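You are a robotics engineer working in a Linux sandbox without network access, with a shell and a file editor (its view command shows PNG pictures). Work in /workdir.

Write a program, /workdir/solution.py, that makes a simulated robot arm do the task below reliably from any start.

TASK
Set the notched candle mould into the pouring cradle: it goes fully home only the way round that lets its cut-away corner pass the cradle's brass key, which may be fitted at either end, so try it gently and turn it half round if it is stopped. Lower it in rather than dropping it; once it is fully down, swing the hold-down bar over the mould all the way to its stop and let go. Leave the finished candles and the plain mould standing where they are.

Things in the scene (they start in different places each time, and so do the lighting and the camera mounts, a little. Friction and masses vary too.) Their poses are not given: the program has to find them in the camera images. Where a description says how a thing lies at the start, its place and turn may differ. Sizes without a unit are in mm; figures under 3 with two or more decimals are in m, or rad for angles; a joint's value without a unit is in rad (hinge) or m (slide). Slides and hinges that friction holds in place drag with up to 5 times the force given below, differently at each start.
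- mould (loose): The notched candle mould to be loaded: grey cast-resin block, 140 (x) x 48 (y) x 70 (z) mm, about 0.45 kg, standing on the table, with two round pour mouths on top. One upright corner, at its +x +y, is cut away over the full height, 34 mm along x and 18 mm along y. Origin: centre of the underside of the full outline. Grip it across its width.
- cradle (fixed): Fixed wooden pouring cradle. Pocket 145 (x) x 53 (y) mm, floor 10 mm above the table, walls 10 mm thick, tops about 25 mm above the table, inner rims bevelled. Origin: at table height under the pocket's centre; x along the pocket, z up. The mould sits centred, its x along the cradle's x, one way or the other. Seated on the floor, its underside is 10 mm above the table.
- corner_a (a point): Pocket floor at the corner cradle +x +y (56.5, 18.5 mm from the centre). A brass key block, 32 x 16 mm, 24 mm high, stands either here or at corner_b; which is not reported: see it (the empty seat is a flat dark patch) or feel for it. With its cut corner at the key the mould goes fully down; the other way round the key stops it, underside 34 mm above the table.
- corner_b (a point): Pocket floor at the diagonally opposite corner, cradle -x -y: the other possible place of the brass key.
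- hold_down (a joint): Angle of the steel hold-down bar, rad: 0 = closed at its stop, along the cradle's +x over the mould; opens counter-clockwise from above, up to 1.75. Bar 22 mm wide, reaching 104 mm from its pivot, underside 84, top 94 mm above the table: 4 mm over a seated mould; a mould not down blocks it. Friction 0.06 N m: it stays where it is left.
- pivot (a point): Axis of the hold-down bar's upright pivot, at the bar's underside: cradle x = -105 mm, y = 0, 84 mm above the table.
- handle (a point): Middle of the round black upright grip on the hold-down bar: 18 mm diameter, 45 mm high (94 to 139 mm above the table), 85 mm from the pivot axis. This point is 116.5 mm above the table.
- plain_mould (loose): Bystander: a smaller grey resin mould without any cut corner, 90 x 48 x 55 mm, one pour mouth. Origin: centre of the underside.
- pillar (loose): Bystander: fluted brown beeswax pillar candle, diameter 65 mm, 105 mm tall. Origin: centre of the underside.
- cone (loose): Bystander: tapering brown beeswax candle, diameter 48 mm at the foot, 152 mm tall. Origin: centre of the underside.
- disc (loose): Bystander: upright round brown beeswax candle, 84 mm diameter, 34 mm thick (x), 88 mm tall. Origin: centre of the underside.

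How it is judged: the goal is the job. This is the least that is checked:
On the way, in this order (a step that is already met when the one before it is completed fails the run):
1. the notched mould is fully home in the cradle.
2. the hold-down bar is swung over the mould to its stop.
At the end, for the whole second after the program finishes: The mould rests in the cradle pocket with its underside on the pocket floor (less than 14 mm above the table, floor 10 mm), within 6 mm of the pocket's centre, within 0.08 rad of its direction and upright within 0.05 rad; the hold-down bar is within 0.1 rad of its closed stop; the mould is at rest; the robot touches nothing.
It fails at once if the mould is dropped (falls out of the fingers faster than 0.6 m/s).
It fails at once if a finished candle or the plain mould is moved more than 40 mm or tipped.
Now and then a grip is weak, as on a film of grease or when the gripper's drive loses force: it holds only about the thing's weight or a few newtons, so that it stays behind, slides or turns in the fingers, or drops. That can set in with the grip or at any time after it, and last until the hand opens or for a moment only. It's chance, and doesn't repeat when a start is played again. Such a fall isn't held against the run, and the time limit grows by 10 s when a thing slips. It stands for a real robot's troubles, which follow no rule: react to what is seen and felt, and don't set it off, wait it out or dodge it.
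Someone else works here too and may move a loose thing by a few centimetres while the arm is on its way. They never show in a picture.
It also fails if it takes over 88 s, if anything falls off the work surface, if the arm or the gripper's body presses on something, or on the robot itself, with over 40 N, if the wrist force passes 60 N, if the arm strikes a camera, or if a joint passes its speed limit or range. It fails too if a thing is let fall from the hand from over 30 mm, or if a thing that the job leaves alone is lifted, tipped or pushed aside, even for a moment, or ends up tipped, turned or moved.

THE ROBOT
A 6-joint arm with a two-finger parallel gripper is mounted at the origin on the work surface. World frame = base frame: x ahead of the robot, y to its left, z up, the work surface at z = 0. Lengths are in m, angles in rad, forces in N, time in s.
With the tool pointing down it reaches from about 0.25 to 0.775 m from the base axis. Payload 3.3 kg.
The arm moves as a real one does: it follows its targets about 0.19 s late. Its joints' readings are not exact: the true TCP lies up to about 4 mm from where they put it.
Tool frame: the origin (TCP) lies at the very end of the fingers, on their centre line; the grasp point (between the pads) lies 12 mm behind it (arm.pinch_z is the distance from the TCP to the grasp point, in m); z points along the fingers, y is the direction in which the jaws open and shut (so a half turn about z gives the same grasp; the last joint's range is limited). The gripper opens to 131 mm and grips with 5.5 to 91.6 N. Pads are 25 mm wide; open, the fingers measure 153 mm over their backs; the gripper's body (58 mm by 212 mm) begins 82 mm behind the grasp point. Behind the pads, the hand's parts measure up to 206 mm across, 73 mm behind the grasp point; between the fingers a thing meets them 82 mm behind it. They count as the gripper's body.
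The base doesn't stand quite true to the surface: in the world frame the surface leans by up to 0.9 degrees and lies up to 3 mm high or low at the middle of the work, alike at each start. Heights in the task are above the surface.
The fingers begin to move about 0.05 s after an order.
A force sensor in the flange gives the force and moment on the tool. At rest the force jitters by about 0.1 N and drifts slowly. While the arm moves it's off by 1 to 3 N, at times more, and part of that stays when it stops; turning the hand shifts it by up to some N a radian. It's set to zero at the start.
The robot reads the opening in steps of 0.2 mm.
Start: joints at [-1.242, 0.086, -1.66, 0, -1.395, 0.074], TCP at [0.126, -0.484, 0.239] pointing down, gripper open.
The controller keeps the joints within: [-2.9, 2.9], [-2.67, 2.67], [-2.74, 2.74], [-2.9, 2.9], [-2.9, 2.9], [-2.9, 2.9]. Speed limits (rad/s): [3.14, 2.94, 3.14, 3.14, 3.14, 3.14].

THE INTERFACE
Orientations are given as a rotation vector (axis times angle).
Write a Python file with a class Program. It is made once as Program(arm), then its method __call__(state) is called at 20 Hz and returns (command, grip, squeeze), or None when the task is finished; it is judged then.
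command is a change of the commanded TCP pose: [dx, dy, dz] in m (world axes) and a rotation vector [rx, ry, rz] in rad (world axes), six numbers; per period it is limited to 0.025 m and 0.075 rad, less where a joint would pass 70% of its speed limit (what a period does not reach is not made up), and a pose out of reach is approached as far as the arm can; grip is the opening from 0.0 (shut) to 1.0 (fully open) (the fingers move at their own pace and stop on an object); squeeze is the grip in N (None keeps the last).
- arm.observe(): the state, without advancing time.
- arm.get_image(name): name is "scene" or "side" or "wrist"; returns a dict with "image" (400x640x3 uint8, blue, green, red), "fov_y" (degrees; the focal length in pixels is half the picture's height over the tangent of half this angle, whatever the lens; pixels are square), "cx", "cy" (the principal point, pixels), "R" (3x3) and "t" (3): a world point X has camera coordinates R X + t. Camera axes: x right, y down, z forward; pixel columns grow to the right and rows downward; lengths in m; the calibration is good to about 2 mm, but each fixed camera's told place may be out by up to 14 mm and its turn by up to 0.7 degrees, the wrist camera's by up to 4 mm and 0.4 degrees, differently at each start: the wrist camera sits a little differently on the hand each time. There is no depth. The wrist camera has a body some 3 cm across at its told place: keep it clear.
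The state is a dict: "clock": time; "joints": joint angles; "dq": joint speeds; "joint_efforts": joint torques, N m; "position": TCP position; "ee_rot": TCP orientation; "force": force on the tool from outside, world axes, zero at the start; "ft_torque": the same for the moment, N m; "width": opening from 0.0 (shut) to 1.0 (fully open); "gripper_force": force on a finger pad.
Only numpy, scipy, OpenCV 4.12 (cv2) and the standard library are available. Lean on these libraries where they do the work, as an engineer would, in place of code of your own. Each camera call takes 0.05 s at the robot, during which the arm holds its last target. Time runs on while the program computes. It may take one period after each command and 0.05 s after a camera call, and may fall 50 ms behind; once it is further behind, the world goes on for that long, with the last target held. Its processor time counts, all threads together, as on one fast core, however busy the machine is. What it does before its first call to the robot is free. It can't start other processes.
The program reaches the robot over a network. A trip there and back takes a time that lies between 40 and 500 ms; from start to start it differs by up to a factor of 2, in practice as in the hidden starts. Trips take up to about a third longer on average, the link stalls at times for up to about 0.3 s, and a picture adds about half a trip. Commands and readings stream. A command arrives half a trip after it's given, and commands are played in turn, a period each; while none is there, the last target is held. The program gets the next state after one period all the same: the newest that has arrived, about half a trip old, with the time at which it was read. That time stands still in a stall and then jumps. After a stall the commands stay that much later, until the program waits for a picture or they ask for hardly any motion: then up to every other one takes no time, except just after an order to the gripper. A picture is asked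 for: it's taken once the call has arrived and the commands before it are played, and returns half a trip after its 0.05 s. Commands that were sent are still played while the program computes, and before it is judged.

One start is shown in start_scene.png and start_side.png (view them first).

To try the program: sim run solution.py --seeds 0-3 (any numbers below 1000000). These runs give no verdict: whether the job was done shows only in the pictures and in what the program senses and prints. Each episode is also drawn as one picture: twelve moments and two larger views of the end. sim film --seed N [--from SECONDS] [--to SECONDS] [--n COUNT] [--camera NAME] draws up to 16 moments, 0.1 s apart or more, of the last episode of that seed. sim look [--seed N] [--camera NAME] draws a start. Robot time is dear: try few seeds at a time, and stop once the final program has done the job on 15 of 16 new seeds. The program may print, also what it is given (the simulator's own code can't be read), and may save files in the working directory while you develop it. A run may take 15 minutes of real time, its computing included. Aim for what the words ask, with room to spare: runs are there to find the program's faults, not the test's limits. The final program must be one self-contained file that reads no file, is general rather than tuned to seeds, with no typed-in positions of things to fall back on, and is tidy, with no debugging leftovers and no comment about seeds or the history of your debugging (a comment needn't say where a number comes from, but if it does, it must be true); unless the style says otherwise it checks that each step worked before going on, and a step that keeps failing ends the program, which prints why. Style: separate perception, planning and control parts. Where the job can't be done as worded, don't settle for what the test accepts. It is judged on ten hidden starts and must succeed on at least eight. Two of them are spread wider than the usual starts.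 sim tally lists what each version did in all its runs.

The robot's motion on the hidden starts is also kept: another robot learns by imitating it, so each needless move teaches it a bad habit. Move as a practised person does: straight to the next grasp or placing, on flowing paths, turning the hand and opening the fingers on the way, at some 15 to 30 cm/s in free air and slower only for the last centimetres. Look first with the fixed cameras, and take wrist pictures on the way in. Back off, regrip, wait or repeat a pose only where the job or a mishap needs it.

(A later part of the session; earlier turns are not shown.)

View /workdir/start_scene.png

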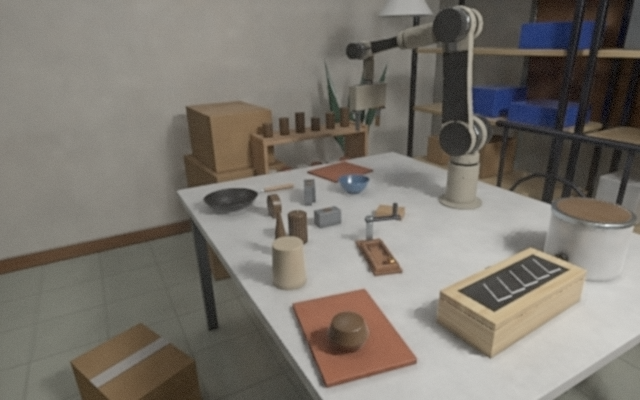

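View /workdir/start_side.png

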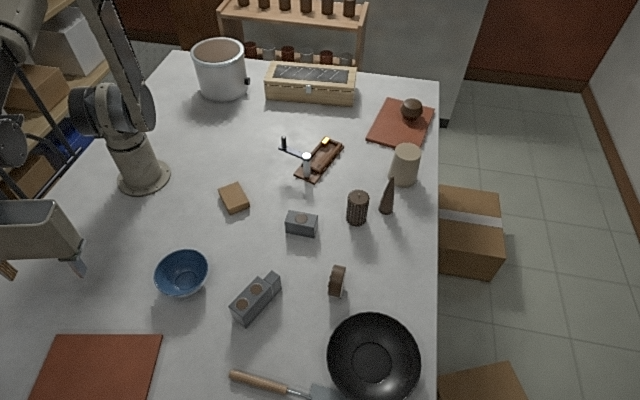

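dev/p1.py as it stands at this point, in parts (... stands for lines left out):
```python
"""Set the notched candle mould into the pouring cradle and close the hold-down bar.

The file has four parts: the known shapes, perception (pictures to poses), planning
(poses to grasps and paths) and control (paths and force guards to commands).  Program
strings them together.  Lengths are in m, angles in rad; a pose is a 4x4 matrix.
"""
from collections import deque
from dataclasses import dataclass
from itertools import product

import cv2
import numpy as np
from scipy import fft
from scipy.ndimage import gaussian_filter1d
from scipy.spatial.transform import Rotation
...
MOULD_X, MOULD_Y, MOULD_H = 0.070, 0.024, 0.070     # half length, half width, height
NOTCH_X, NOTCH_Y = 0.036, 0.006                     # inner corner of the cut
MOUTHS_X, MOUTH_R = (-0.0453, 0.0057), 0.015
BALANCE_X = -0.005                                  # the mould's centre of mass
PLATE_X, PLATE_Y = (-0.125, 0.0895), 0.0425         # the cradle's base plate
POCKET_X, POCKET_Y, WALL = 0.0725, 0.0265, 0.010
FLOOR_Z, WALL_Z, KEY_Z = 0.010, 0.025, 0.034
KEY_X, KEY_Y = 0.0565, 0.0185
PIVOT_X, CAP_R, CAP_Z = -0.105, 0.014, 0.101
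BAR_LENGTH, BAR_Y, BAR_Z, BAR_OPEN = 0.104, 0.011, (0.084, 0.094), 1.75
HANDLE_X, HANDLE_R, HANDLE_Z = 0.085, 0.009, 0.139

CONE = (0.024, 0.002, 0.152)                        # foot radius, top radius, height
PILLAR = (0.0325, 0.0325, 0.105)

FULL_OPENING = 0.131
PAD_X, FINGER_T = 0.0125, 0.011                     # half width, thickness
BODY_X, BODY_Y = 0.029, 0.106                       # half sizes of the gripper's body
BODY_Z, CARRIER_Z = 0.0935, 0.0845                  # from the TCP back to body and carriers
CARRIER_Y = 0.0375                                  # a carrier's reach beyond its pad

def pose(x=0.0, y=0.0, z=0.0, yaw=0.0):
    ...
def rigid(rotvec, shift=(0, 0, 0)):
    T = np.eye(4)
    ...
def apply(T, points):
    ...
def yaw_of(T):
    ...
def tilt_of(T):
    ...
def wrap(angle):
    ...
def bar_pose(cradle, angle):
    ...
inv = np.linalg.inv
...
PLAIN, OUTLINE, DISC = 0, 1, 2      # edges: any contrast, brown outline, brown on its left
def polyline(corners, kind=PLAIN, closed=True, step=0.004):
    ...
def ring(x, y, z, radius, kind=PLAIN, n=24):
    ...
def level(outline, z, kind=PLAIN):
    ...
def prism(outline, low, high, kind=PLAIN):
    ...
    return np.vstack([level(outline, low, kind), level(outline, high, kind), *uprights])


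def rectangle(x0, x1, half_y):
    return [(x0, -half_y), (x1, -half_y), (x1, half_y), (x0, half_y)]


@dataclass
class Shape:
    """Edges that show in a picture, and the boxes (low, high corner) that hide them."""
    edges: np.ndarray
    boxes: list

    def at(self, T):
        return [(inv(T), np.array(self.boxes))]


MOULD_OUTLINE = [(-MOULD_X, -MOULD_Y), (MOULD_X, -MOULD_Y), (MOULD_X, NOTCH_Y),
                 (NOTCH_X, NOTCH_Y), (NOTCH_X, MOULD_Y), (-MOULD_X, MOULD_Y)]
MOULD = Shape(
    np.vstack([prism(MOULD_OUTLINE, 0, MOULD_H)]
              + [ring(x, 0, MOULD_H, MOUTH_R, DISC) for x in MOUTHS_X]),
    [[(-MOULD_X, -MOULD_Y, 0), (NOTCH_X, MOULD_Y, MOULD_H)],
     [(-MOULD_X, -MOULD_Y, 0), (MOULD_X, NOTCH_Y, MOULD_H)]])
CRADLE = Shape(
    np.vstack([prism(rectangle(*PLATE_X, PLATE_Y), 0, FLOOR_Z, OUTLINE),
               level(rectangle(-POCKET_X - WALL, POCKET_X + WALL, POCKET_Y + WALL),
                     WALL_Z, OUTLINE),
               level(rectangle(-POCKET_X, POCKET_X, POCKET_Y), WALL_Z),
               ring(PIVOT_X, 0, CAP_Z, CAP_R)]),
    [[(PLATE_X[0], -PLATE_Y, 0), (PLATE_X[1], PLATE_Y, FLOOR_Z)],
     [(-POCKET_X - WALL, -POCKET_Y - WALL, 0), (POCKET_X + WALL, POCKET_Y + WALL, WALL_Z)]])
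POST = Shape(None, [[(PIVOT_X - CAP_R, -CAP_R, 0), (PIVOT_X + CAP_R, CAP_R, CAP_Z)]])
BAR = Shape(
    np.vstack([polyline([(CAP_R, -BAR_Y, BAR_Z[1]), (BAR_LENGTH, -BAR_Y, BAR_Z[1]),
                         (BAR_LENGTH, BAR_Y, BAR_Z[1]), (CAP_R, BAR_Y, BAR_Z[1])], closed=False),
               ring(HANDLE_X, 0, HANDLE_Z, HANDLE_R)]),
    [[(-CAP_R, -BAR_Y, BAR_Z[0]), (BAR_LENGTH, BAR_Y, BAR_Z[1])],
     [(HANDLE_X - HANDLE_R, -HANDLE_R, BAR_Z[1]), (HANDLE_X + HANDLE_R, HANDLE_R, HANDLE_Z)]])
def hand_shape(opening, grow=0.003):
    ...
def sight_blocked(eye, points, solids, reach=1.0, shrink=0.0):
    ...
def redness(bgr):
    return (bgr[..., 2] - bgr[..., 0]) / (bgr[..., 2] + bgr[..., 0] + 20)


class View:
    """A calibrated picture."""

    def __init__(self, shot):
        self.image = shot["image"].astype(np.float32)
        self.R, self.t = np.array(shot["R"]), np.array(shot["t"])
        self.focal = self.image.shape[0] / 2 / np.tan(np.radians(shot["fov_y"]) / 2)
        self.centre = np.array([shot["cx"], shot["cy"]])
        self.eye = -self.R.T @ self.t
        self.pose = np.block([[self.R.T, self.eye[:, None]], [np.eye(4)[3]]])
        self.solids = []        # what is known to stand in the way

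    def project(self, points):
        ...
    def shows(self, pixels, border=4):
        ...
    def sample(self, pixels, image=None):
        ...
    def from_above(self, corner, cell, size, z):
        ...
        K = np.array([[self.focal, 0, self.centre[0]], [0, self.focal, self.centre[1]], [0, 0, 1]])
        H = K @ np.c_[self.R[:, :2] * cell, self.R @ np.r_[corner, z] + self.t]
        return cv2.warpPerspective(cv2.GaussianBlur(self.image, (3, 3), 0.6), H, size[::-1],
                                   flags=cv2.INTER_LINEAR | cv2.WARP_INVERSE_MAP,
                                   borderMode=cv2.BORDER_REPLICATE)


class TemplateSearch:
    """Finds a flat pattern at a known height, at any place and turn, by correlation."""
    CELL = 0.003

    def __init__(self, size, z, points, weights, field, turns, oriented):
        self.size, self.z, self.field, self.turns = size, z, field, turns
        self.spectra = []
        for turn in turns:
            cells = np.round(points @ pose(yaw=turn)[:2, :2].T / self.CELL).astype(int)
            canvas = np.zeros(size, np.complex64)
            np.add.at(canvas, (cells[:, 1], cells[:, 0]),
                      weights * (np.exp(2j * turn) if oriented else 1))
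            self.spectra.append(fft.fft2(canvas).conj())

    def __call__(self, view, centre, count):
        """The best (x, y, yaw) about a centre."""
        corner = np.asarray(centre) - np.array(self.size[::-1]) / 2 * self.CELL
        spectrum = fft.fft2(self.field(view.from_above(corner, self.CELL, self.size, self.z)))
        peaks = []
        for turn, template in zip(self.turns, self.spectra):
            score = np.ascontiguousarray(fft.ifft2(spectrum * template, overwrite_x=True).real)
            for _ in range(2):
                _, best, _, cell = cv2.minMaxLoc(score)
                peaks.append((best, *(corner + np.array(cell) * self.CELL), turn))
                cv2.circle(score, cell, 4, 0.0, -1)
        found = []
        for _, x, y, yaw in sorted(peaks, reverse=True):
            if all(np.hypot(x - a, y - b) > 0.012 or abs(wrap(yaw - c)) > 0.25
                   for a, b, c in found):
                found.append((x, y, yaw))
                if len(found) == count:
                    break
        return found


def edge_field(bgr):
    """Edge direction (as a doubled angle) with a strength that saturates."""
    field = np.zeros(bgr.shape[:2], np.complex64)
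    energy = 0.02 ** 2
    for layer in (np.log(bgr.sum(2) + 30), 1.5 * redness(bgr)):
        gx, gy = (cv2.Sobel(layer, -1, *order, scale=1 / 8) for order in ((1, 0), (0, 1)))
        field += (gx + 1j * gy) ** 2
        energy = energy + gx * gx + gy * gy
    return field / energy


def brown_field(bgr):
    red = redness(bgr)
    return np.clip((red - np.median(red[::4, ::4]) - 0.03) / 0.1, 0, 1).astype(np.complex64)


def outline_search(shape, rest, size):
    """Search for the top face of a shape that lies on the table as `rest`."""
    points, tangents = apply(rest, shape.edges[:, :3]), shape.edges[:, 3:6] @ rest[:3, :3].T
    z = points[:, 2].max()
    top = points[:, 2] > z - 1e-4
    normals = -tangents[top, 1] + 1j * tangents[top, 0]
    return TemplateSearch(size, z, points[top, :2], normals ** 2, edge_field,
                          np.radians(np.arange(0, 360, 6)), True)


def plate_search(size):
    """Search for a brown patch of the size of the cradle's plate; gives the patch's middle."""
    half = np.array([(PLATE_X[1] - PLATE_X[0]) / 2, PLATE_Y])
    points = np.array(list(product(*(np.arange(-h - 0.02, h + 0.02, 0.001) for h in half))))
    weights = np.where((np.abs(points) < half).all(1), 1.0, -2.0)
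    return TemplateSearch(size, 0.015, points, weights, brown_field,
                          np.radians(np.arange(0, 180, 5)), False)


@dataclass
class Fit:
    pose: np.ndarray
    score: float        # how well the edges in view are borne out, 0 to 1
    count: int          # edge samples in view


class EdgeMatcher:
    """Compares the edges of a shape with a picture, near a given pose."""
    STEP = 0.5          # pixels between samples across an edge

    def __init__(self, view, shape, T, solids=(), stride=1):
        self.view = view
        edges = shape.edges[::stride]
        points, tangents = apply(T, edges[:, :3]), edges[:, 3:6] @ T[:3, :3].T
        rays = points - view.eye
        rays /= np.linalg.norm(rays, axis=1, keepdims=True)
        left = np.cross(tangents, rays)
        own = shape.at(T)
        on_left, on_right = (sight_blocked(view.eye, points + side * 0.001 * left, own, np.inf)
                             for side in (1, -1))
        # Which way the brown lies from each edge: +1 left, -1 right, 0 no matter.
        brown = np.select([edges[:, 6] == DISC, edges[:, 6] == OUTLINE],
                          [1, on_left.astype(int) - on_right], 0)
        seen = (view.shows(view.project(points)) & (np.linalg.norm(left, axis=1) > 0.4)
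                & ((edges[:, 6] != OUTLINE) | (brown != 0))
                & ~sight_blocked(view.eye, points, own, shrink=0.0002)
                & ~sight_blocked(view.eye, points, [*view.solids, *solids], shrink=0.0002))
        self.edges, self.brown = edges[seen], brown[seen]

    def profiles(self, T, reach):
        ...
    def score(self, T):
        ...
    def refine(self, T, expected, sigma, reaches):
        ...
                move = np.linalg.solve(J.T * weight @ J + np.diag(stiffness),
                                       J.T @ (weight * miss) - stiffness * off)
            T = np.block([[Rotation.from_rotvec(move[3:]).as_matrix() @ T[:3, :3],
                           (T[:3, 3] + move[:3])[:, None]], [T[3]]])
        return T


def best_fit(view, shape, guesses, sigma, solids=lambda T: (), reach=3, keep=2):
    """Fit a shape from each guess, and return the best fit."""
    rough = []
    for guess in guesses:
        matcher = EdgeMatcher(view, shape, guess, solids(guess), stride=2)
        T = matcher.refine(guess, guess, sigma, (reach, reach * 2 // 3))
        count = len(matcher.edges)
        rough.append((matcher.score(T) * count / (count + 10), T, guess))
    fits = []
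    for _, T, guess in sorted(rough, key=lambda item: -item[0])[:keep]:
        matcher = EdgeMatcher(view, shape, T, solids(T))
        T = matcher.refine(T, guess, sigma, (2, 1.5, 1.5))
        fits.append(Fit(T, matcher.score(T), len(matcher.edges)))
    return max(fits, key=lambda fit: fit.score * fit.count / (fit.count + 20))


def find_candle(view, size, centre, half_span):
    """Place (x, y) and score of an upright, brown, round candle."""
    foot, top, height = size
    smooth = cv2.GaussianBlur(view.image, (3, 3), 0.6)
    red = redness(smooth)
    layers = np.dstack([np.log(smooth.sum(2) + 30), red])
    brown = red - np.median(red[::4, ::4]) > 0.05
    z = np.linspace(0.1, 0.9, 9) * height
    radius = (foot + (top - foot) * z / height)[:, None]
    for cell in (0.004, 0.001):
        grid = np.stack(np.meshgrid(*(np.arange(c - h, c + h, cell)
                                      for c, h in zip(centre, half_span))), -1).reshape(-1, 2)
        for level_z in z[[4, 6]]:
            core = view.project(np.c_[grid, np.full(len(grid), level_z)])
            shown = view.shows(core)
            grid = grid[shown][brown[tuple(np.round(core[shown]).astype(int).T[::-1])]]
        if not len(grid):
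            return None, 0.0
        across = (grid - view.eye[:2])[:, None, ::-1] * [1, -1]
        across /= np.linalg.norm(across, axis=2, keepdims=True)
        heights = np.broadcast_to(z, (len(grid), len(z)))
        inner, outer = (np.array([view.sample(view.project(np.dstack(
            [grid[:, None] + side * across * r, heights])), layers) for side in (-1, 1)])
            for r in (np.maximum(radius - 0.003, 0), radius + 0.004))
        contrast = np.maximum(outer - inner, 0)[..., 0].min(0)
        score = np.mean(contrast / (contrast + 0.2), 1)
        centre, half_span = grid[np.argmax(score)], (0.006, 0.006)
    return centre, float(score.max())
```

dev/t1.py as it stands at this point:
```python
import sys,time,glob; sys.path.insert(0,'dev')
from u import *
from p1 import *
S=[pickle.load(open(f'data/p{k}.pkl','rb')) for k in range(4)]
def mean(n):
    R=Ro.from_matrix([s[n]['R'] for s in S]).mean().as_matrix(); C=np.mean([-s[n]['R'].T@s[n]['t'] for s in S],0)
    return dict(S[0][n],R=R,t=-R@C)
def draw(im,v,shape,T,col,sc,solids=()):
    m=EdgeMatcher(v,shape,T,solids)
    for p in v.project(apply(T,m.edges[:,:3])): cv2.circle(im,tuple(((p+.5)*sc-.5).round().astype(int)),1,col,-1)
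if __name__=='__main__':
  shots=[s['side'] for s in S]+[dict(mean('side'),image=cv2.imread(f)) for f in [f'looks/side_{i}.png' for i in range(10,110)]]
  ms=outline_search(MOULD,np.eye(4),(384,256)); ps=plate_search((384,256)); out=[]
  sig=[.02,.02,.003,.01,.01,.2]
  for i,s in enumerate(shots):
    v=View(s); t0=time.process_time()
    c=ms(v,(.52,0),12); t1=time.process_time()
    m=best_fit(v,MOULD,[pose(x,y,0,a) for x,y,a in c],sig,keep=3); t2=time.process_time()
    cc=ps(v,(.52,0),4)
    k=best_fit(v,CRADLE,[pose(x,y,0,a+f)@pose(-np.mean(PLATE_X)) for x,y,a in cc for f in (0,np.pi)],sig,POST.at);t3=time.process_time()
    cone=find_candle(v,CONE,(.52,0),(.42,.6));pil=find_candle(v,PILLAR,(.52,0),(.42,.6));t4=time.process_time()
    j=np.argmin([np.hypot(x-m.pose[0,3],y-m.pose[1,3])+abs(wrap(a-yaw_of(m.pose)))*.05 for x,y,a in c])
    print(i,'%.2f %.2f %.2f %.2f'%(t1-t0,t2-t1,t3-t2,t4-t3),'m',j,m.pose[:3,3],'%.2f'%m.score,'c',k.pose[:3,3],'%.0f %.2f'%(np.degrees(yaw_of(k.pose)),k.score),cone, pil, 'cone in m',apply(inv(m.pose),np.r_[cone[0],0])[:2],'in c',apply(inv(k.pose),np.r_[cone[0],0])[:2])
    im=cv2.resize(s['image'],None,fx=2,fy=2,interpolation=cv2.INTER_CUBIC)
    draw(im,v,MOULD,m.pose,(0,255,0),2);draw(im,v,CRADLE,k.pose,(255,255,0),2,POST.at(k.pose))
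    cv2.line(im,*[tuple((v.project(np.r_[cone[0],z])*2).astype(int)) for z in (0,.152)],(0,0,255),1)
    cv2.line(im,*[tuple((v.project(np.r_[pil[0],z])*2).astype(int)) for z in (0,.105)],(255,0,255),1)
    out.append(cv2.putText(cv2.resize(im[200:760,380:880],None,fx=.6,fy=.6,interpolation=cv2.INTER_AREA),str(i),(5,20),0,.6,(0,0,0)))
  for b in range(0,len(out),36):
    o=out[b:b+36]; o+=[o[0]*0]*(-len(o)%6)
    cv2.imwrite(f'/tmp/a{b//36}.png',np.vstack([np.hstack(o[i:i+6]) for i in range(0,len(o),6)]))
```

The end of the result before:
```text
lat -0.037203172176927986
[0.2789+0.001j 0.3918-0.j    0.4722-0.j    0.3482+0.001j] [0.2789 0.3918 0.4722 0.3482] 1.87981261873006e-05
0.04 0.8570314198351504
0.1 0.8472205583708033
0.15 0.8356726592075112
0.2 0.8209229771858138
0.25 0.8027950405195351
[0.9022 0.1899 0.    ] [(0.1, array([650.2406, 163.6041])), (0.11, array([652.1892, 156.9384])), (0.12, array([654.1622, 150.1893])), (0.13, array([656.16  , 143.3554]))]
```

```bash
cd /workdir; python3 - <<'E'
s=open('dev/p1.py').read()
s=s[:s.index('def find_candle')]
s=s.replace("PILLAR = (0.0325, 0.0325, 0.105)\n","")
s=s.replace("CONE = (0.024, 0.002, 0.152)                        # foot radius, top radius, height","CONE_R, CONE_H = 0.024, 0.152")
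s=s.replace("from dataclasses import dataclass","from dataclasses import dataclass")
# view: haze removal
s=s.replace('''    def __init__(self, shot):
        self.image = shot["image"].astype(np.float32)
''','''    def __init__(self, shot):
        self.image = shot["image"].astype(np.float32)
        self.image = np.maximum(self.image - 0.7 * np.percentile(self.image[::6, ::6], 1), 0)
        self.neutral = np.median(redness(self.image[::8, ::8]))
''')
a=s.index('class TemplateSearch');b=s.index('@dataclass\nclass Fit')
s=s[:a]+'''class TemplateSearch:
    """Finds a flat, level pattern at any place and turn, by correlation."""
    CELL, BORDER = 0.003, 20

    def __init__(self, size, points, weights, field, turns, oriented):
        self.size, self.field, self.turns = size, field, turns
        self.spectra = []
        for turn in turns:
            cells = np.round(points @ pose(yaw=turn)[:2, :2].T / self.CELL).astype(int)
            canvas = np.zeros(size, np.complex64)
            np.add.at(canvas, (cells[:, 1], cells[:, 0]),
                      weights * (np.exp(2j * turn) if oriented else 1))
            self.spectra.append(fft.fft2(canvas).conj())

    def __call__(self, view, centre, z, count, allowed=lambda yaw: True, solids=()):
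        """The best (x, y, yaw) about a centre at height z; what solids hide is left out."""
        corner = np.asarray(centre) - np.array(self.size[::-1]) / 2 * self.CELL
        field = self.field(view.from_above(corner, self.CELL, self.size, z))
        if view.solids or solids:
            rows, columns = np.indices(self.size).reshape(2, -1) * self.CELL
            points = np.c_[corner[0] + columns, corner[1] + rows, np.full(len(rows), z)]
            field *= (view.shows(view.project(points)) & ~sight_blocked(
                view.eye, points, [*view.solids, *solids])).reshape(self.size)
        spectrum, border, peaks = fft.fft2(field), self.BORDER, []
        for turn, template in zip(self.turns, self.spectra):
            if not allowed(turn):
                continue
            score = fft.ifft2(spectrum * template).real[border:-border, border:-border].copy()
            for _ in range(3):
                _, best, _, cell = cv2.minMaxLoc(score)
                peaks.append((best, *(corner + (np.array(cell) + border) * self.CELL), turn))
                cv2.circle(score, cell, 6, -1e9, -1)
        found = []
        for _, x, y, yaw in sorted(peaks, reverse=True):
            if all(np.hypot(x - a, y - b) > 0.015 or abs(wrap(yaw - c)) > 0.3
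                   for a, b, c in found):
                found.append((x, y, yaw))
                if len(found) == count:
                    break
        return found


def edge_field(bgr):
    """Edge direction (as a doubled angle) with a strength that saturates."""
    field = np.zeros(bgr.shape[:2], np.complex64)
    energy = 0.02 ** 2
    for layer in (np.log(bgr.sum(2) + 30), 1.5 * redness(bgr)):
        gx, gy = (cv2.Sobel(layer, -1, *order, scale=1 / 8) for order in ((1, 0), (0, 1)))
        field += (gx + 1j * gy) ** 2
        energy = energy + gx * gx + gy * gy
    return field / energy


def brown_field(bgr):
    """+1 where the picture is brown, -1 where it is grey."""
    red = redness(bgr)
    return np.clip((red - np.percentile(red[::3, ::3], 35) - 0.06) / 0.04, -1, 1) + 0j


def top_search(size):
    """Search for the edges of the mould's top face."""
    top = MOULD.edges[MOULD.edges[:, 2] > MOULD_H - 1e-4]
    return TemplateSearch(size, top[:, :2], (-top[:, 4] + 1j * top[:, 3]) ** 2, edge_field,
                          np.radians(np.arange(0, 360, 6)), True)


def plate_search(size):
    """Search for a brown patch the size of the cradle's plate; gives the patch's middle."""
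    half = np.array([(PLATE_X[1] - PLATE_X[0]) / 2, PLATE_Y])
    points = np.array(list(product(*(np.arange(-h - 0.02, h + 0.02, 0.001) for h in half))))
    weights = np.where((np.abs(points) < half).all(1), 1.0, -1.5)
    return TemplateSearch(size, points, weights, brown_field,
                          np.radians(np.arange(0, 180, 4)), False)


'''+s[b:]
a=s.index('def best_fit')
s=s[:a]+'''def best_fit(view, shape, guesses, sigma, solids=lambda T: (), merit=lambda T: 1.0,
             reach=3, keep=2):
    """Fit a shape from each guess and return the best fit, with its score times merit."""
    rough = []
    for guess in guesses:
        matcher = EdgeMatcher(view, shape, guess, solids(guess), stride=2)
        T = matcher.refine(guess, guess, sigma, (reach, reach * 2 // 3))
        count = len(matcher.edges)
        rough.append((matcher.score(T) * merit(T) * count / (count + 10), T, guess))
    fits = []
    for _, T, guess in sorted(rough, key=lambda item: -item[0])[:keep]:
        matcher = EdgeMatcher(view, shape, T, solids(T))
        T = matcher.refine(T, guess, sigma, (2, 1.5, 1.5))
        fits.append(Fit(T, matcher.score(T) * merit(T), len(matcher.edges)))
    return max(fits, key=lambda fit: fit.score * fit.count / (fit.count + 20))


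def colours(view, points, solids=()):
    """The colours at those of the points that are in sight."""
    pixels = view.project(points)
    seen = view.shows(pixels) & ~sight_blocked(view.eye, points, [*view.solids, *solids])
    return view.sample(pixels[seen][None])[0] if seen.any() else np.zeros((0, 3))


def greyness(view, mould):
    """The share of the mould's top, beside the mouths, that is not brown."""
    spots = [(x, y, MOULD_H) for x, y in product((-0.064, -0.02, 0.03), (-0.017, 0, 0.017))]
    spots += [(0.045, -0.009, MOULD_H), (0.06, -0.009, MOULD_H)]
    red = redness(colours(view, apply(mould, spots)))
    return float(np.mean(red < view.neutral + 0.05)) if len(red) else 1.0


def find_bar(view, cradle, angles):
    """The bar's angle and a score, from its edges and the darkness of its handle."""
    middle = bar_pose(cradle, np.mean(angles))
    matcher = EdgeMatcher(view, BAR, middle, culled=False)
    grey = np.median(view.image[::8, ::8].sum(2))
    core = [(HANDLE_X, 0, z) for z in np.linspace(BAR_Z[1] + 0.008, HANDLE_Z - 0.004, 5)]
    scores = []
    for angle in angles:
        T = bar_pose(cradle, angle)
        shade = colours(view, apply(T, core)).sum(1) / grey
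        dark = np.mean(np.clip(1 - shade, 0, 0.6)) / 0.6 if len(shade) else 0.0
        scores.append(0.7 * matcher.score(T) + 0.3 * dark)
    return angles[np.argmax(scores)], max(scores)


def post_evidence(view, cradle):
    """How grey the post looks, and how well its cap's rim is borne out."""
    cap = EdgeMatcher(view, CAP, cradle).score(cradle)
    core = [(PIVOT_X, 0, z) for z in np.linspace(0.03, CAP_Z, 6)]
    red = redness(colours(view, apply(cradle, core)))
    return (cap + (np.mean(red < view.neutral + 0.08) if len(red) else 0.0)) / 2


def key_evidence(view, cradle, bar):
    """How much more like brass corner a looks than corner b; a hidden one counts as neither."""
    solids = POST.at(cradle) + BAR.at(bar_pose(cradle, bar))
    top = np.array(list(product(KEY_X + np.linspace(-0.012, 0.012, 7),
                                KEY_Y + np.linspace(-0.005, 0.005, 3), [KEY_Z])))
    floor = [(x, 0, FLOOR_Z) for x in np.linspace(-0.05, 0.05, 21)]

    def yellowness(points):
        blue, green, red = colours(view, apply(cradle, points), solids).T
        return (2 * green - red - blue) / (red + green + blue + 30)

    wood = np.median(np.r_[yellowness(floor), 0.0])
    a, b = (yellowness(top * [end, end, 1]) for end in (1, -1))
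    a, b = (np.percentile(v, 70) - wood if len(v) > 5 else 0.045 for v in (a, b))
    return a - b


def find_cone(view, centre, half_span):
    """Place (x, y) and score of the tapering candle: a dark, brownish triangle."""
    smooth = cv2.GaussianBlur(view.image, (3, 3), 0.6)
    grey = np.log(smooth.sum(2) + 30)
    likely = (grey < cv2.blur(grey, (21, 21)) - 0.1) & (redness(smooth) > view.neutral + 0.01)
    z = np.linspace(0.15, 0.95, 9) * CONE_H
    radius = (0.002 + (CONE_R - 0.002) * (1 - z / CONE_H))[:, None]
    for cell in (0.004, 0.001):
        grid = np.stack(np.meshgrid(*(np.arange(c - h, c + h, cell)
                                      for c, h in zip(centre, half_span))), -1).reshape(-1, 2)
        for height in z[[4, 6]]:
            core = view.project(np.c_[grid, np.full(len(grid), height)])
            shown = view.shows(core)
            grid = grid[shown][likely[tuple(np.round(core[shown]).astype(int).T[::-1])]]
        if not len(grid):
            return None, 0.0
        across = (grid - view.eye[:2])[:, None, ::-1] * [1, -1]
        across /= np.linalg.norm(across, axis=2, keepdims=True)
        heights = np.broadcast_to(z, (len(grid), len(z)))
        inner, outer = (np.array([view.sample(view.project(np.dstack(
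            [grid[:, None] + side * across * r, heights])), grey) for side in (-1, 1)])
            for r in (np.maximum(radius - 0.003, 0), radius + 0.004))
        contrast = np.maximum(outer - inner, 0).min(0)
        score = np.mean(contrast / (contrast + 0.2), 1)
        centre, half_span = grid[np.argmax(score)], (0.006, 0.006)
    return centre, float(score.max())


@dataclass
class Scene:
    """What is believed about the things on the table."""
    mould: np.ndarray
    cradle: np.ndarray
    bar: float          # rad
    key: int            # +1 at corner a, -1 at corner b
    cone: np.ndarray    # (x, y), or None if it was not seen

    def seat(self):
        """The pose of the mould when it is home."""
        return self.cradle @ pose(z=FLOOR_Z, yaw=0 if self.key > 0 else np.pi)

    def fixture(self):
        return POST.at(self.cradle) + BAR.at(bar_pose(self.cradle, self.bar))


class Eyes:
    """Takes pictures and finds the things in them."""
    WORK_CENTRE, WORK_CELLS, NEAR_CELLS = (0.50, 0.0), (450, 300), (108, 108)
    ON_TABLE = (0.02, 0.02, 0.003, 0.008, 0.008, 0.2)       # spreads for EdgeMatcher.refine
    FROM_WRIST = (0.01, 0.01, 0.004, 0.004, 0.004, 0.1)
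    IN_HAND = (0.005, 0.005, 0.004, 0.02, 0.02, 0.02)
    GOOD = 0.6

    def __init__(self, arm):
        self.arm = arm
        self.mould_anywhere = top_search(self.WORK_CELLS)
        self.mould_nearby = top_search(self.NEAR_CELLS)
        self.plate_anywhere = plate_search(self.WORK_CELLS)
        self.plate_nearby = plate_search(self.NEAR_CELLS)
        self.camera_to_tool = None

    def fixed(self, name):
        return View(self.arm.get_image(name))

    def wrist(self, opening):
        """A wrist picture, and the tool's pose when it was taken."""
        view = self.fixed("wrist")
        tool = view.pose @ self.camera_to_tool
        view.solids = hand_shape(opening).at(tool)
        return view, tool

    def survey(self, tool):
        """Find everything with the fixed cameras, while the tool rests at the given pose."""
        views = [self.fixed("side"), self.fixed("scene")]
        self.camera_to_tool = inv(self.fixed("wrist").pose) @ tool
        cradles = [self.cradle_anywhere(views[0])]
        cradles.append(self.cradle_anywhere(views[1], cradles[0]))
        seen = [(view, fit.pose) for view, fit in zip(views, cradles) if fit.score > self.GOOD]
        mould = next((T for T in map(self.mould_from_afar, views) if T is not None), None)
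        if not seen or mould is None:
            return None
        bars = [find_bar(view, T, np.arange(0, BAR_OPEN + 0.03, 0.025))[0] for view, T in seen]
        key = sum(key_evidence(view, T, bars[0]) for view, T in seen)
        cone, score = find_cone(views[0], self.WORK_CENTRE, (0.42, 0.6))
        trace("survey", cradles, bars, [key_evidence(view, T, bars[0]) for view, T in seen], cone, score)
        return Scene(mould, seen[0][1], bars[0], 1 if key > 0 else -1,
                     cone if score > 0.45 else None)

    def cradle_anywhere(self, view, hint=None):
        if hint is not None and hint.score > self.GOOD:
            return self.cradle_near(view, hint.pose, sigma=self.ON_TABLE)
        guesses = [pose(x, y, 0, yaw + flip) @ pose(-np.mean(PLATE_X))
                   for x, y, yaw in self.plate_anywhere(view, self.WORK_CENTRE, 0.015, 6)
                   for flip in (0, np.pi)]
        return best_fit(view, CRADLE, guesses, self.ON_TABLE, POST.at,
                        lambda T: 0.7 + 0.3 * post_evidence(view, T), reach=4, keep=3)

    def cradle_near(self, view, cradle, solids=(), sigma=FROM_WRIST):
        """Fit the cradle when it may lie some centimetres from the given pose."""
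        middle, yaw = apply(cradle, (np.mean(PLATE_X), 0, 0)), yaw_of(cradle)
        places = self.plate_nearby(view, middle[:2], middle[2] + 0.013, 3,
                                   lambda turn: abs(wrap(2 * (turn - yaw))) < 0.14, solids)
        guesses = [cradle] + [pose(x - middle[0], y - middle[1]) @ cradle for x, y, _ in places]
        return best_fit(view, CRADLE, guesses, sigma, lambda T: [*POST.at(T), *solids], reach=6)

    def cradle_at(self, view, cradle, solids):
        return best_fit(view, CRADLE, [cradle], self.FROM_WRIST, lambda T: solids, reach=5)

    def mould_from_afar(self, view):
        guesses = [pose(x, y, 0, yaw)
                   for x, y, yaw in self.mould_anywhere(view, self.WORK_CENTRE, MOULD_H, 10)]
        fit = best_fit(view, MOULD, guesses, self.ON_TABLE,
                       merit=lambda T: greyness(view, T), keep=3)
        trace("mould_from_afar", fit)
        return fit.pose if fit.score > self.GOOD else None

    def mould_below(self, view, near):
        """The mould standing within some centimetres of a pose, in a wrist picture."""
        z = near[2, 3]
        guesses = [pose(x, y, z, yaw)
                   for x, y, yaw in self.mould_nearby(view, near[:2, 3], z + MOULD_H, 4)]
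        fit = best_fit(view, MOULD, guesses, self.FROM_WRIST,
                       merit=lambda T: greyness(view, T), reach=6)
        trace("mould_below", fit)
        return fit.pose if fit.score > self.GOOD - 0.15 else None

    def mould_in_hand(self, view, tool, held):
        """The mould's pose in the tool frame; it may have slid or turned from `held`."""
        guesses = [tool @ pose(y=y) @ held for y in (-0.003, 0, 0.003)]
        fit = best_fit(view, MOULD, guesses, self.IN_HAND, reach=6, keep=1)
        trace("mould_in_hand", fit)
        if fit.score < self.GOOD - 0.1:
            guesses = [tool @ rigid((0, turn, 0)) @ pose(x, 0, drop) @ held for turn, x, drop
                       in product(np.linspace(-0.45, 0.45, 7), (-0.006, 0, 0.006), (0, 0.01, 0.02))]
            fit = best_fit(view, MOULD, guesses, (0.01, 0.01, 0.01, 0.1, 0.1, 0.02), reach=9)
            trace("mould_in_hand wide", fit)
        return inv(tool) @ fit.pose if fit.score > self.GOOD - 0.15 else None


def trace(*a): pass
'''
s=s.replace("def __init__(self, view, shape, T, solids=(), stride=1):","def __init__(self, view, shape, T, solids=(), stride=1, culled=True):")
s=s.replace("        self.edges, self.brown = edges[seen], brown[seen]","        seen |= not culled\n        self.edges, self.brown = edges[seen], brown[seen]")
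s=s.replace("POST = Shape(None,","CAP = Shape(ring(PIVOT_X, 0, CAP_Z, CAP_R), CRADLE.boxes)\nPOST = Shape(None,")
open('dev/p1.py','w').write(s)
E
cat > dev/t2.py <<'E'
import sys,time,glob,os; sys.path.insert(0,'dev')
from t1 import *
import p1
class Arm:
    def get_image(s,n): return s.d[n]
arm=Arm(); eyes=Eyes(arm); out=[]
L=[]; p1.trace=lambda *a:L.append(a)
sets=S+[{'side':dict(mean('side'),image=cv2.imread(f'looks/side_{i}.png')),'wrist':S[0]['wrist'],'scene':dict(mean('scene'),image=cv2.imread(f'looks/scene_{i}.png') if i<58 else np.full((400,640,3),128,np.uint8))} for i in range(10,110)]
for i,d in enumerate(sets):
    arm.d=d; L.clear(); t0=time.process_time(); sc=eyes.survey(np.eye(4)); t=time.process_time()-t0
    if sc is None: print(i,'NONE',L); continue
    _,cr,bars,keys,cone,cs=L[-1]
    print(i,'%.2f m %.2f c %.2f %.2f yaw %.0f'%(t,L[0][1].score,cr[0].score,cr[1].score,np.degrees(yaw_of(sc.cradle))),np.round(bars,2),np.round(keys,3),'cone %.2f'%cs)
    v=View(d['side']); im=cv2.resize(d['side']['image'],None,fx=2,fy=2,interpolation=cv2.INTER_CUBIC)
    draw(im,v,MOULD,sc.mould,(0,255,0),2);draw(im,v,BAR,bar_pose(sc.cradle,sc.bar),(255,255,0),2)
    P=lambda X:tuple((v.project(np.array(X))*2+.5).astype(int))
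    cv2.circle(im,P(apply(sc.cradle,(sc.key*KEY_X,sc.key*KEY_Y,KEY_Z))),13,(255,0,255),1)
    if sc.cone is not None: cv2.line(im,P(np.r_[cone,0]),P(np.r_[cone,.152]),(0,0,255),1)
    out.append(cv2.putText(cv2.resize(im[200:700,420:880],None,fx=.58,fy=.58,interpolation=cv2.INTER_AREA),str(i),(5,20),0,.6,(0,0,0)))
for b in range(0,len(out),42):
    o=out[b:b+42]; o+=[o[0]*0]*(-len(o)%7)
    cv2.imwrite(f'/tmp/a{b//42}.png',np.vstack([np.hstack(o[i:i+7]) for i in range(0,len(o),7)]))
E
export OMP_NUM_THREADS=1 OPENBLAS_NUM_THREADS=1; python3 dev/t2.py
```

View /tmp/a0.png

```text
0 0.22 m 0.97 c 0.97 0.91 yaw 72 [1.6  1.65] [-0.084 -0.048] cone 0.83
1 0.21 m 0.94 c 0.86 0.86 yaw 94 [1.58 1.55] [-0.072 -0.018] cone 0.81
2 0.21 m 0.92 c 0.93 0.90 yaw 110 [1.68 1.52] [-0.053 -0.003] cone 0.77
3 0.22 m 0.97 c 0.98 0.93 yaw 68 [1.4  1.38] [-0.082 -0.047] cone 0.72
4 0.21 m 0.81 c 0.89 0.88 yaw 71 [1.58 1.62] [-0.067 -0.033] cone 0.79
5 0.21 m 0.88 c 0.88 0.93 yaw 67 [1.42 1.28] [0.057 0.042] cone 0.81
6 0.21 m 0.96 c 0.98 0.76 yaw 78 [1.4  0.75] [-0.024 -0.016] cone 0.78
7 0.21 m 0.96 c 0.94 0.86 yaw 79 [1.4  1.48] [-0.066 -0.045] cone 0.85
8 0.21 m 0.92 c 0.93 0.88 yaw 106 [1.62 1.6 ] [0.048 0.029] cone 0.83
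9 0.21 m 0.95 c 0.95 0.91 yaw 69 [1.58 1.58] [0.055 0.045] cone 0.62
10 0.21 m 0.93 c 0.96 0.85 yaw 81 [1.62 1.42] [-0.053 -0.036] cone 0.80
11 0.21 m 0.89 c 0.91 0.94 yaw 85 [1.75 1.7 ] [0.049 0.045] cone 0.84
12 0.22 m 0.98 c 0.94 0.86 yaw 73 [1.68 1.68] [0.055 0.035] cone 0.76
13 0.22 m 0.97 c 0.88 0.86 yaw 67 [1.52 1.08] [0.086 0.045] cone 0.86
14 0.22 m 0.89 c 0.88 0.88 yaw 92 [1.4  1.33] [0.047 0.055] cone 0.76
15 0.22 m 0.97 c 0.95 0.91 yaw 72 [1.45 1.52] [0.072 0.047] cone 0.82
16 0.21 m 0.94 c 0.86 0.78 yaw 97 [1.48 0.12] [0.047 0.027] cone 0.76
17 0.22 m 0.80 c 0.97 0.71 yaw 72 [1.52 0.9 ] [-0.078 -0.019] cone 0.75
18 0.21 m 0.78 c 0.95 0.91 yaw 89 [1.4  1.38] [-0.081 -0.032] cone 0.84
19 0.21 m 0.92 c 0.93 0.84 yaw 85 [1.58 1.48] [-0.045 -0.028] cone 0.69
20 0.22 m 0.95 c 0.91 0.89 yaw 102 [1.6  1.45] [0.046 0.031] cone 0.80
21 0.23 m 0.94 c 0.94 0.85 yaw 82 [1.68 0.4 ] [-0.084 -0.035] cone 0.82
22 0.22 m 0.96 c 0.97 0.77 yaw 68 [1.4  1.45] [-0.041 -0.04 ] cone 0.75
23 0.22 m 0.95 c 0.93 0.71 yaw 79 [1.58 1.3 ] [-0.044 -0.026] cone 0.80
24 0.21 m 0.95 c 0.94 0.88 yaw 94 [1.5  1.35] [0.064 0.049] cone 0.78
25 0.22 m 0.91 c 0.92 0.88 yaw 88 [1.4  1.48] [-0.065 -0.01 ] cone 0.84
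26 0.22 m 0.91 c 0.88 0.91 yaw 79 [1.65 1.68] [0.044 0.053] cone 0.82
27 0.22 m 0.83 c 0.93 0.75 yaw 77 [1.42 0.68] [-0.035 -0.016] cone 0.79
28 0.22 m 0.91 c 0.88 0.87 yaw 94 [1.48 1.4 ] [0.08  0.037] cone 0.79
29 0.22 m 0.96 c 0.92 0.88 yaw 109 [1.5 1.4] [0.047 0.037] cone 0.71
30 0.22 m 0.93 c 0.83 0.85 yaw 85 [1.62 1.55] [-0.041 -0.018] cone 0.71
31 0.21 m 0.92 c 0.91 0.81 yaw 97 [1.42 1.28] [-0.003  0.009] cone 0.75
32 0.22 m 0.96 c 0.95 0.90 yaw 94 [1.58 1.52] [0.054 0.058] cone 0.71
33 0.22 m 0.86 c 0.84 0.86 yaw 82 [1.45 1.42] [0.055 0.032] cone 0.71
34 0.22 m 0.96 c 0.93 0.88 yaw 69 [1.38 1.08] [0.063 0.027] cone 0.84
35 0.22 m 0.95 c 0.92 0.95 yaw 106 [1.55 1.5 ] [0.011 0.079] cone 0.79
36 0.22 m 0.95 c 0.94 0.95 yaw 100 [1.6  1.58] [-0.048  0.013] cone 0.75
37 0.21 m 0.86 c 0.89 0.78 yaw 106 [1.45 1.33] [-0.052  0.003] cone 0.84
38 0.21 m 0.94 c 0.91 0.82 yaw 110 [1.68 1.62] [-0.027 -0.006] cone 0.80
39 0.22 m 0.93 c 0.90 0.88 yaw 103 [1.6  1.42] [0.054 0.033] cone 0.84
40 0.21 m 0.93 c 0.76 0.83 yaw 93 [1.4 1.3] [-0.039  0.001] cone 0.70
41 0.21 m 0.96 c 0.96 0.89 yaw 72 [1.65 1.6 ] [-0.083 -0.035] cone 0.83
42 0.20 m 0.96 c 0.94 0.87 yaw 96 [1.5  1.45] [0.086 0.032] cone 0.84
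43 0.20 m 0.94 c 0.93 0.89 yaw 94 [1.62 1.62] [-0.049 -0.012] cone 0.73
44 0.20 m 0.96 c 0.90 0.73 yaw 111 [1.48 1.25] [-0.053  0.005] cone 0.83
45 0.21 m 0.92 c 0.93 0.91 yaw 75 [1.65 1.6 ] [0.067 0.052] cone 0.84
46 0.21 m 0.97 c 0.99 0.87 yaw 67 [1.42 1.05] [-0.073 -0.045] cone 0.78
47 0.21 m 0.90 c 0.92 0.89 yaw 110 [1.6  1.55] [0.021 0.051] cone 0.80
48 0.22 m 0.94 c 0.90 0.95 yaw 91 [1.48 1.4 ] [0.048 0.057] cone 0.78
49 0.22 m 0.93 c 0.96 0.68 yaw 80 [1.48 0.82] [0.064 0.023] cone 0.77
50 0.21 m 0.89 c 0.84 0.87 yaw 101 [1.4 1.3] [-0.037 -0.014] cone 0.85
51 0.22 m 0.97 c 0.90 0.83 yaw 82 [1.68 0.65] [0.061 0.049] cone 0.86
52 0.20 m 0.97 c 0.97 0.00 yaw 74 [1.52] [0.061] cone 0.83
53 0.20 m 0.95 c 0.93 0.00 yaw 83 [1.5] [0.095] cone 0.85
54 0.20 m 0.95 c 0.92 0.00 yaw 113 [1.68] [-0.037] cone 0.75
55 0.21 m 0.94 c 0.91 0.00 yaw 99 [1.65] [0.075] cone 0.79
56 0.20 m 0.97 c 0.94 0.00 yaw 82 [1.55] [0.089] cone 0.82
57 0.21 m 0.94 c 0.93 0.00 yaw 91 [1.5] [-0.06] cone 0.83
58 0.21 m 0.96 c 0.97 0.00 yaw 78 [1.35] [0.066] cone 0.79
59 0.21 m 0.90 c 0.96 0.00 yaw 78 [1.55] [0.029] cone 0.82
60 0.21 m 0.92 c 0.96 0.00 yaw 93 [1.6] [0.053] cone 0.73
61 0.21 m 0.93 c 0.93 0.00 yaw 79 [1.68] [-0.063] cone 0.84
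62 0.21 m 0.96 c 0.90 0.00 yaw 95 [1.6] [-0.096] cone 0.79
63 0.21 m 0.95 c 0.92 0.00 yaw 101 [1.6] [-0.018] cone 0.74
64 0.21 m 0.94 c 0.89 0.00 yaw 108 [1.4] [-0.03] cone 0.80
65 0.21 m 0.88 c 0.84 0.00 yaw 94 [1.55] [0.039] cone 0.78
66 0.21 m 0.93 c 0.97 0.00 yaw 69 [1.4] [-0.048] cone 0.75
67 0.21 m 0.93 c 0.87 0.00 yaw 114 [1.72] [0.024] cone 0.83
68 0.21 m 0.93 c 0.92 0.00 yaw 96 [1.68] [0.044] cone 0.82
69 0.21 m 0.81 c 0.92 0.00 yaw 97 [1.45] [-0.07] cone 0.76
70 0.21 m 0.97 c 0.94 0.00 yaw 98 [1.55] [0.038] cone 0.75
71 0.20 m 0.89 c 0.97 0.00 yaw 84 [1.52] [-0.063] cone 0.84
72 0.20 m 0.94 c 0.90 0.00 yaw 106 [1.62] [-0.031] cone 0.77
73 0.20 m 0.90 c 0.96 0.00 yaw 66 [1.35] [-0.064] cone 0.83
74 0.20 m 0.91 c 0.93 0.00 yaw 94 [1.42] [-0.037] cone 0.84
75 0.20 m 0.97 c 0.94 0.00 yaw 95 [1.68] [-0.075] cone 0.86
76 0.21 m 0.94 c 0.85 0.00 yaw 114 [1.42] [-0.019] cone 0.77
77 0.21 m 0.93 c 0.88 0.00 yaw 82 [1.55] [-0.037] cone 0.84
78 0.21 m 0.89 c 0.91 0.00 yaw 107 [1.55] [0.019] cone 0.84
79 0.22 m 0.87 c 0.92 0.00 yaw 89 [1.7] [-0.047] cone 0.81
80 0.22 m 0.91 c 0.85 0.00 yaw 85 [1.48] [-0.078] cone 0.76
81 0.21 m 0.97 c 0.95 0.00 yaw 90 [1.48] [0.078] cone 0.84
82 0.21 m 0.96 c 0.88 0.00 yaw 97 [1.42] [-0.064] cone 0.81
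83 0.22 m 0.94 c 0.93 0.00 yaw 69 [1.38] [-0.032] cone 0.80
84 0.22 m 0.94 c 0.96 0.00 yaw 88 [1.62] [0.076] cone 0.83
85 0.22 m 0.97 c 0.94 0.00 yaw 80 [1.52] [0.04] cone 0.76
86 0.22 m 0.94 c 0.96 0.00 yaw 80 [1.55] [-0.077] cone 0.80
87 0.22 m 0.87 c 0.83 0.00 yaw 85 [1.58] [0.057] cone 0.81
88 0.22 m 0.96 c 0.93 0.00 yaw 67 [1.35] [0.049] cone 0.66
89 0.21 m 0.88 c 0.94 0.00 yaw 84 [1.65] [0.069] cone 0.84
90 0.21 m 0.93 c 0.90 0.00 yaw 86 [1.52] [-0.074] cone 0.84
91 0.21 m 0.97 c 0.93 0.00 yaw 112 [1.65] [-0.035] cone 0.80
92 0.21 m 0.97 c 0.97 0.00 yaw 80 [1.45] [0.073] cone 0.76
93 0.22 m 0.95 c 0.94 0.00 yaw 110 [1.5] [0.01] cone 0.83
94 0.22 m 0.96 c 0.95 0.00 yaw 69 [1.58] [0.06] cone 0.82
95 0.21 m 0.96 c 0.90 0.00 yaw 92 [1.4] [-0.086] cone 0.83
96 0.21 m 0.87 c 0.93 0.00 yaw 78 [1.58] [-0.082] cone 0.78
97 0.22 m 0.94 c 0.89 0.00 yaw 106 [1.72] [0.05] cone 0.58
98 0.21 m 0.92 c 0.94 0.00 yaw 73 [1.65] [0.072] cone 0.84
99 0.21 m 0.94 c 0.93 0.00 yaw 91 [1.5] [-0.084] cone 0.77
100 0.21 m 0.96 c 0.96 0.00 yaw 89 [1.4] [0.053] cone 0.77
101 0.22 m 0.93 c 0.92 0.00 yaw 98 [1.38] [-0.047] cone 0.85
102 0.21 m 0.96 c 0.96 0.00 yaw 82 [1.38] [-0.042] cone 0.84
103 0.21 m 0.93 c 0.95 0.00 yaw 80 [1.45] [0.053] cone 0.80
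```

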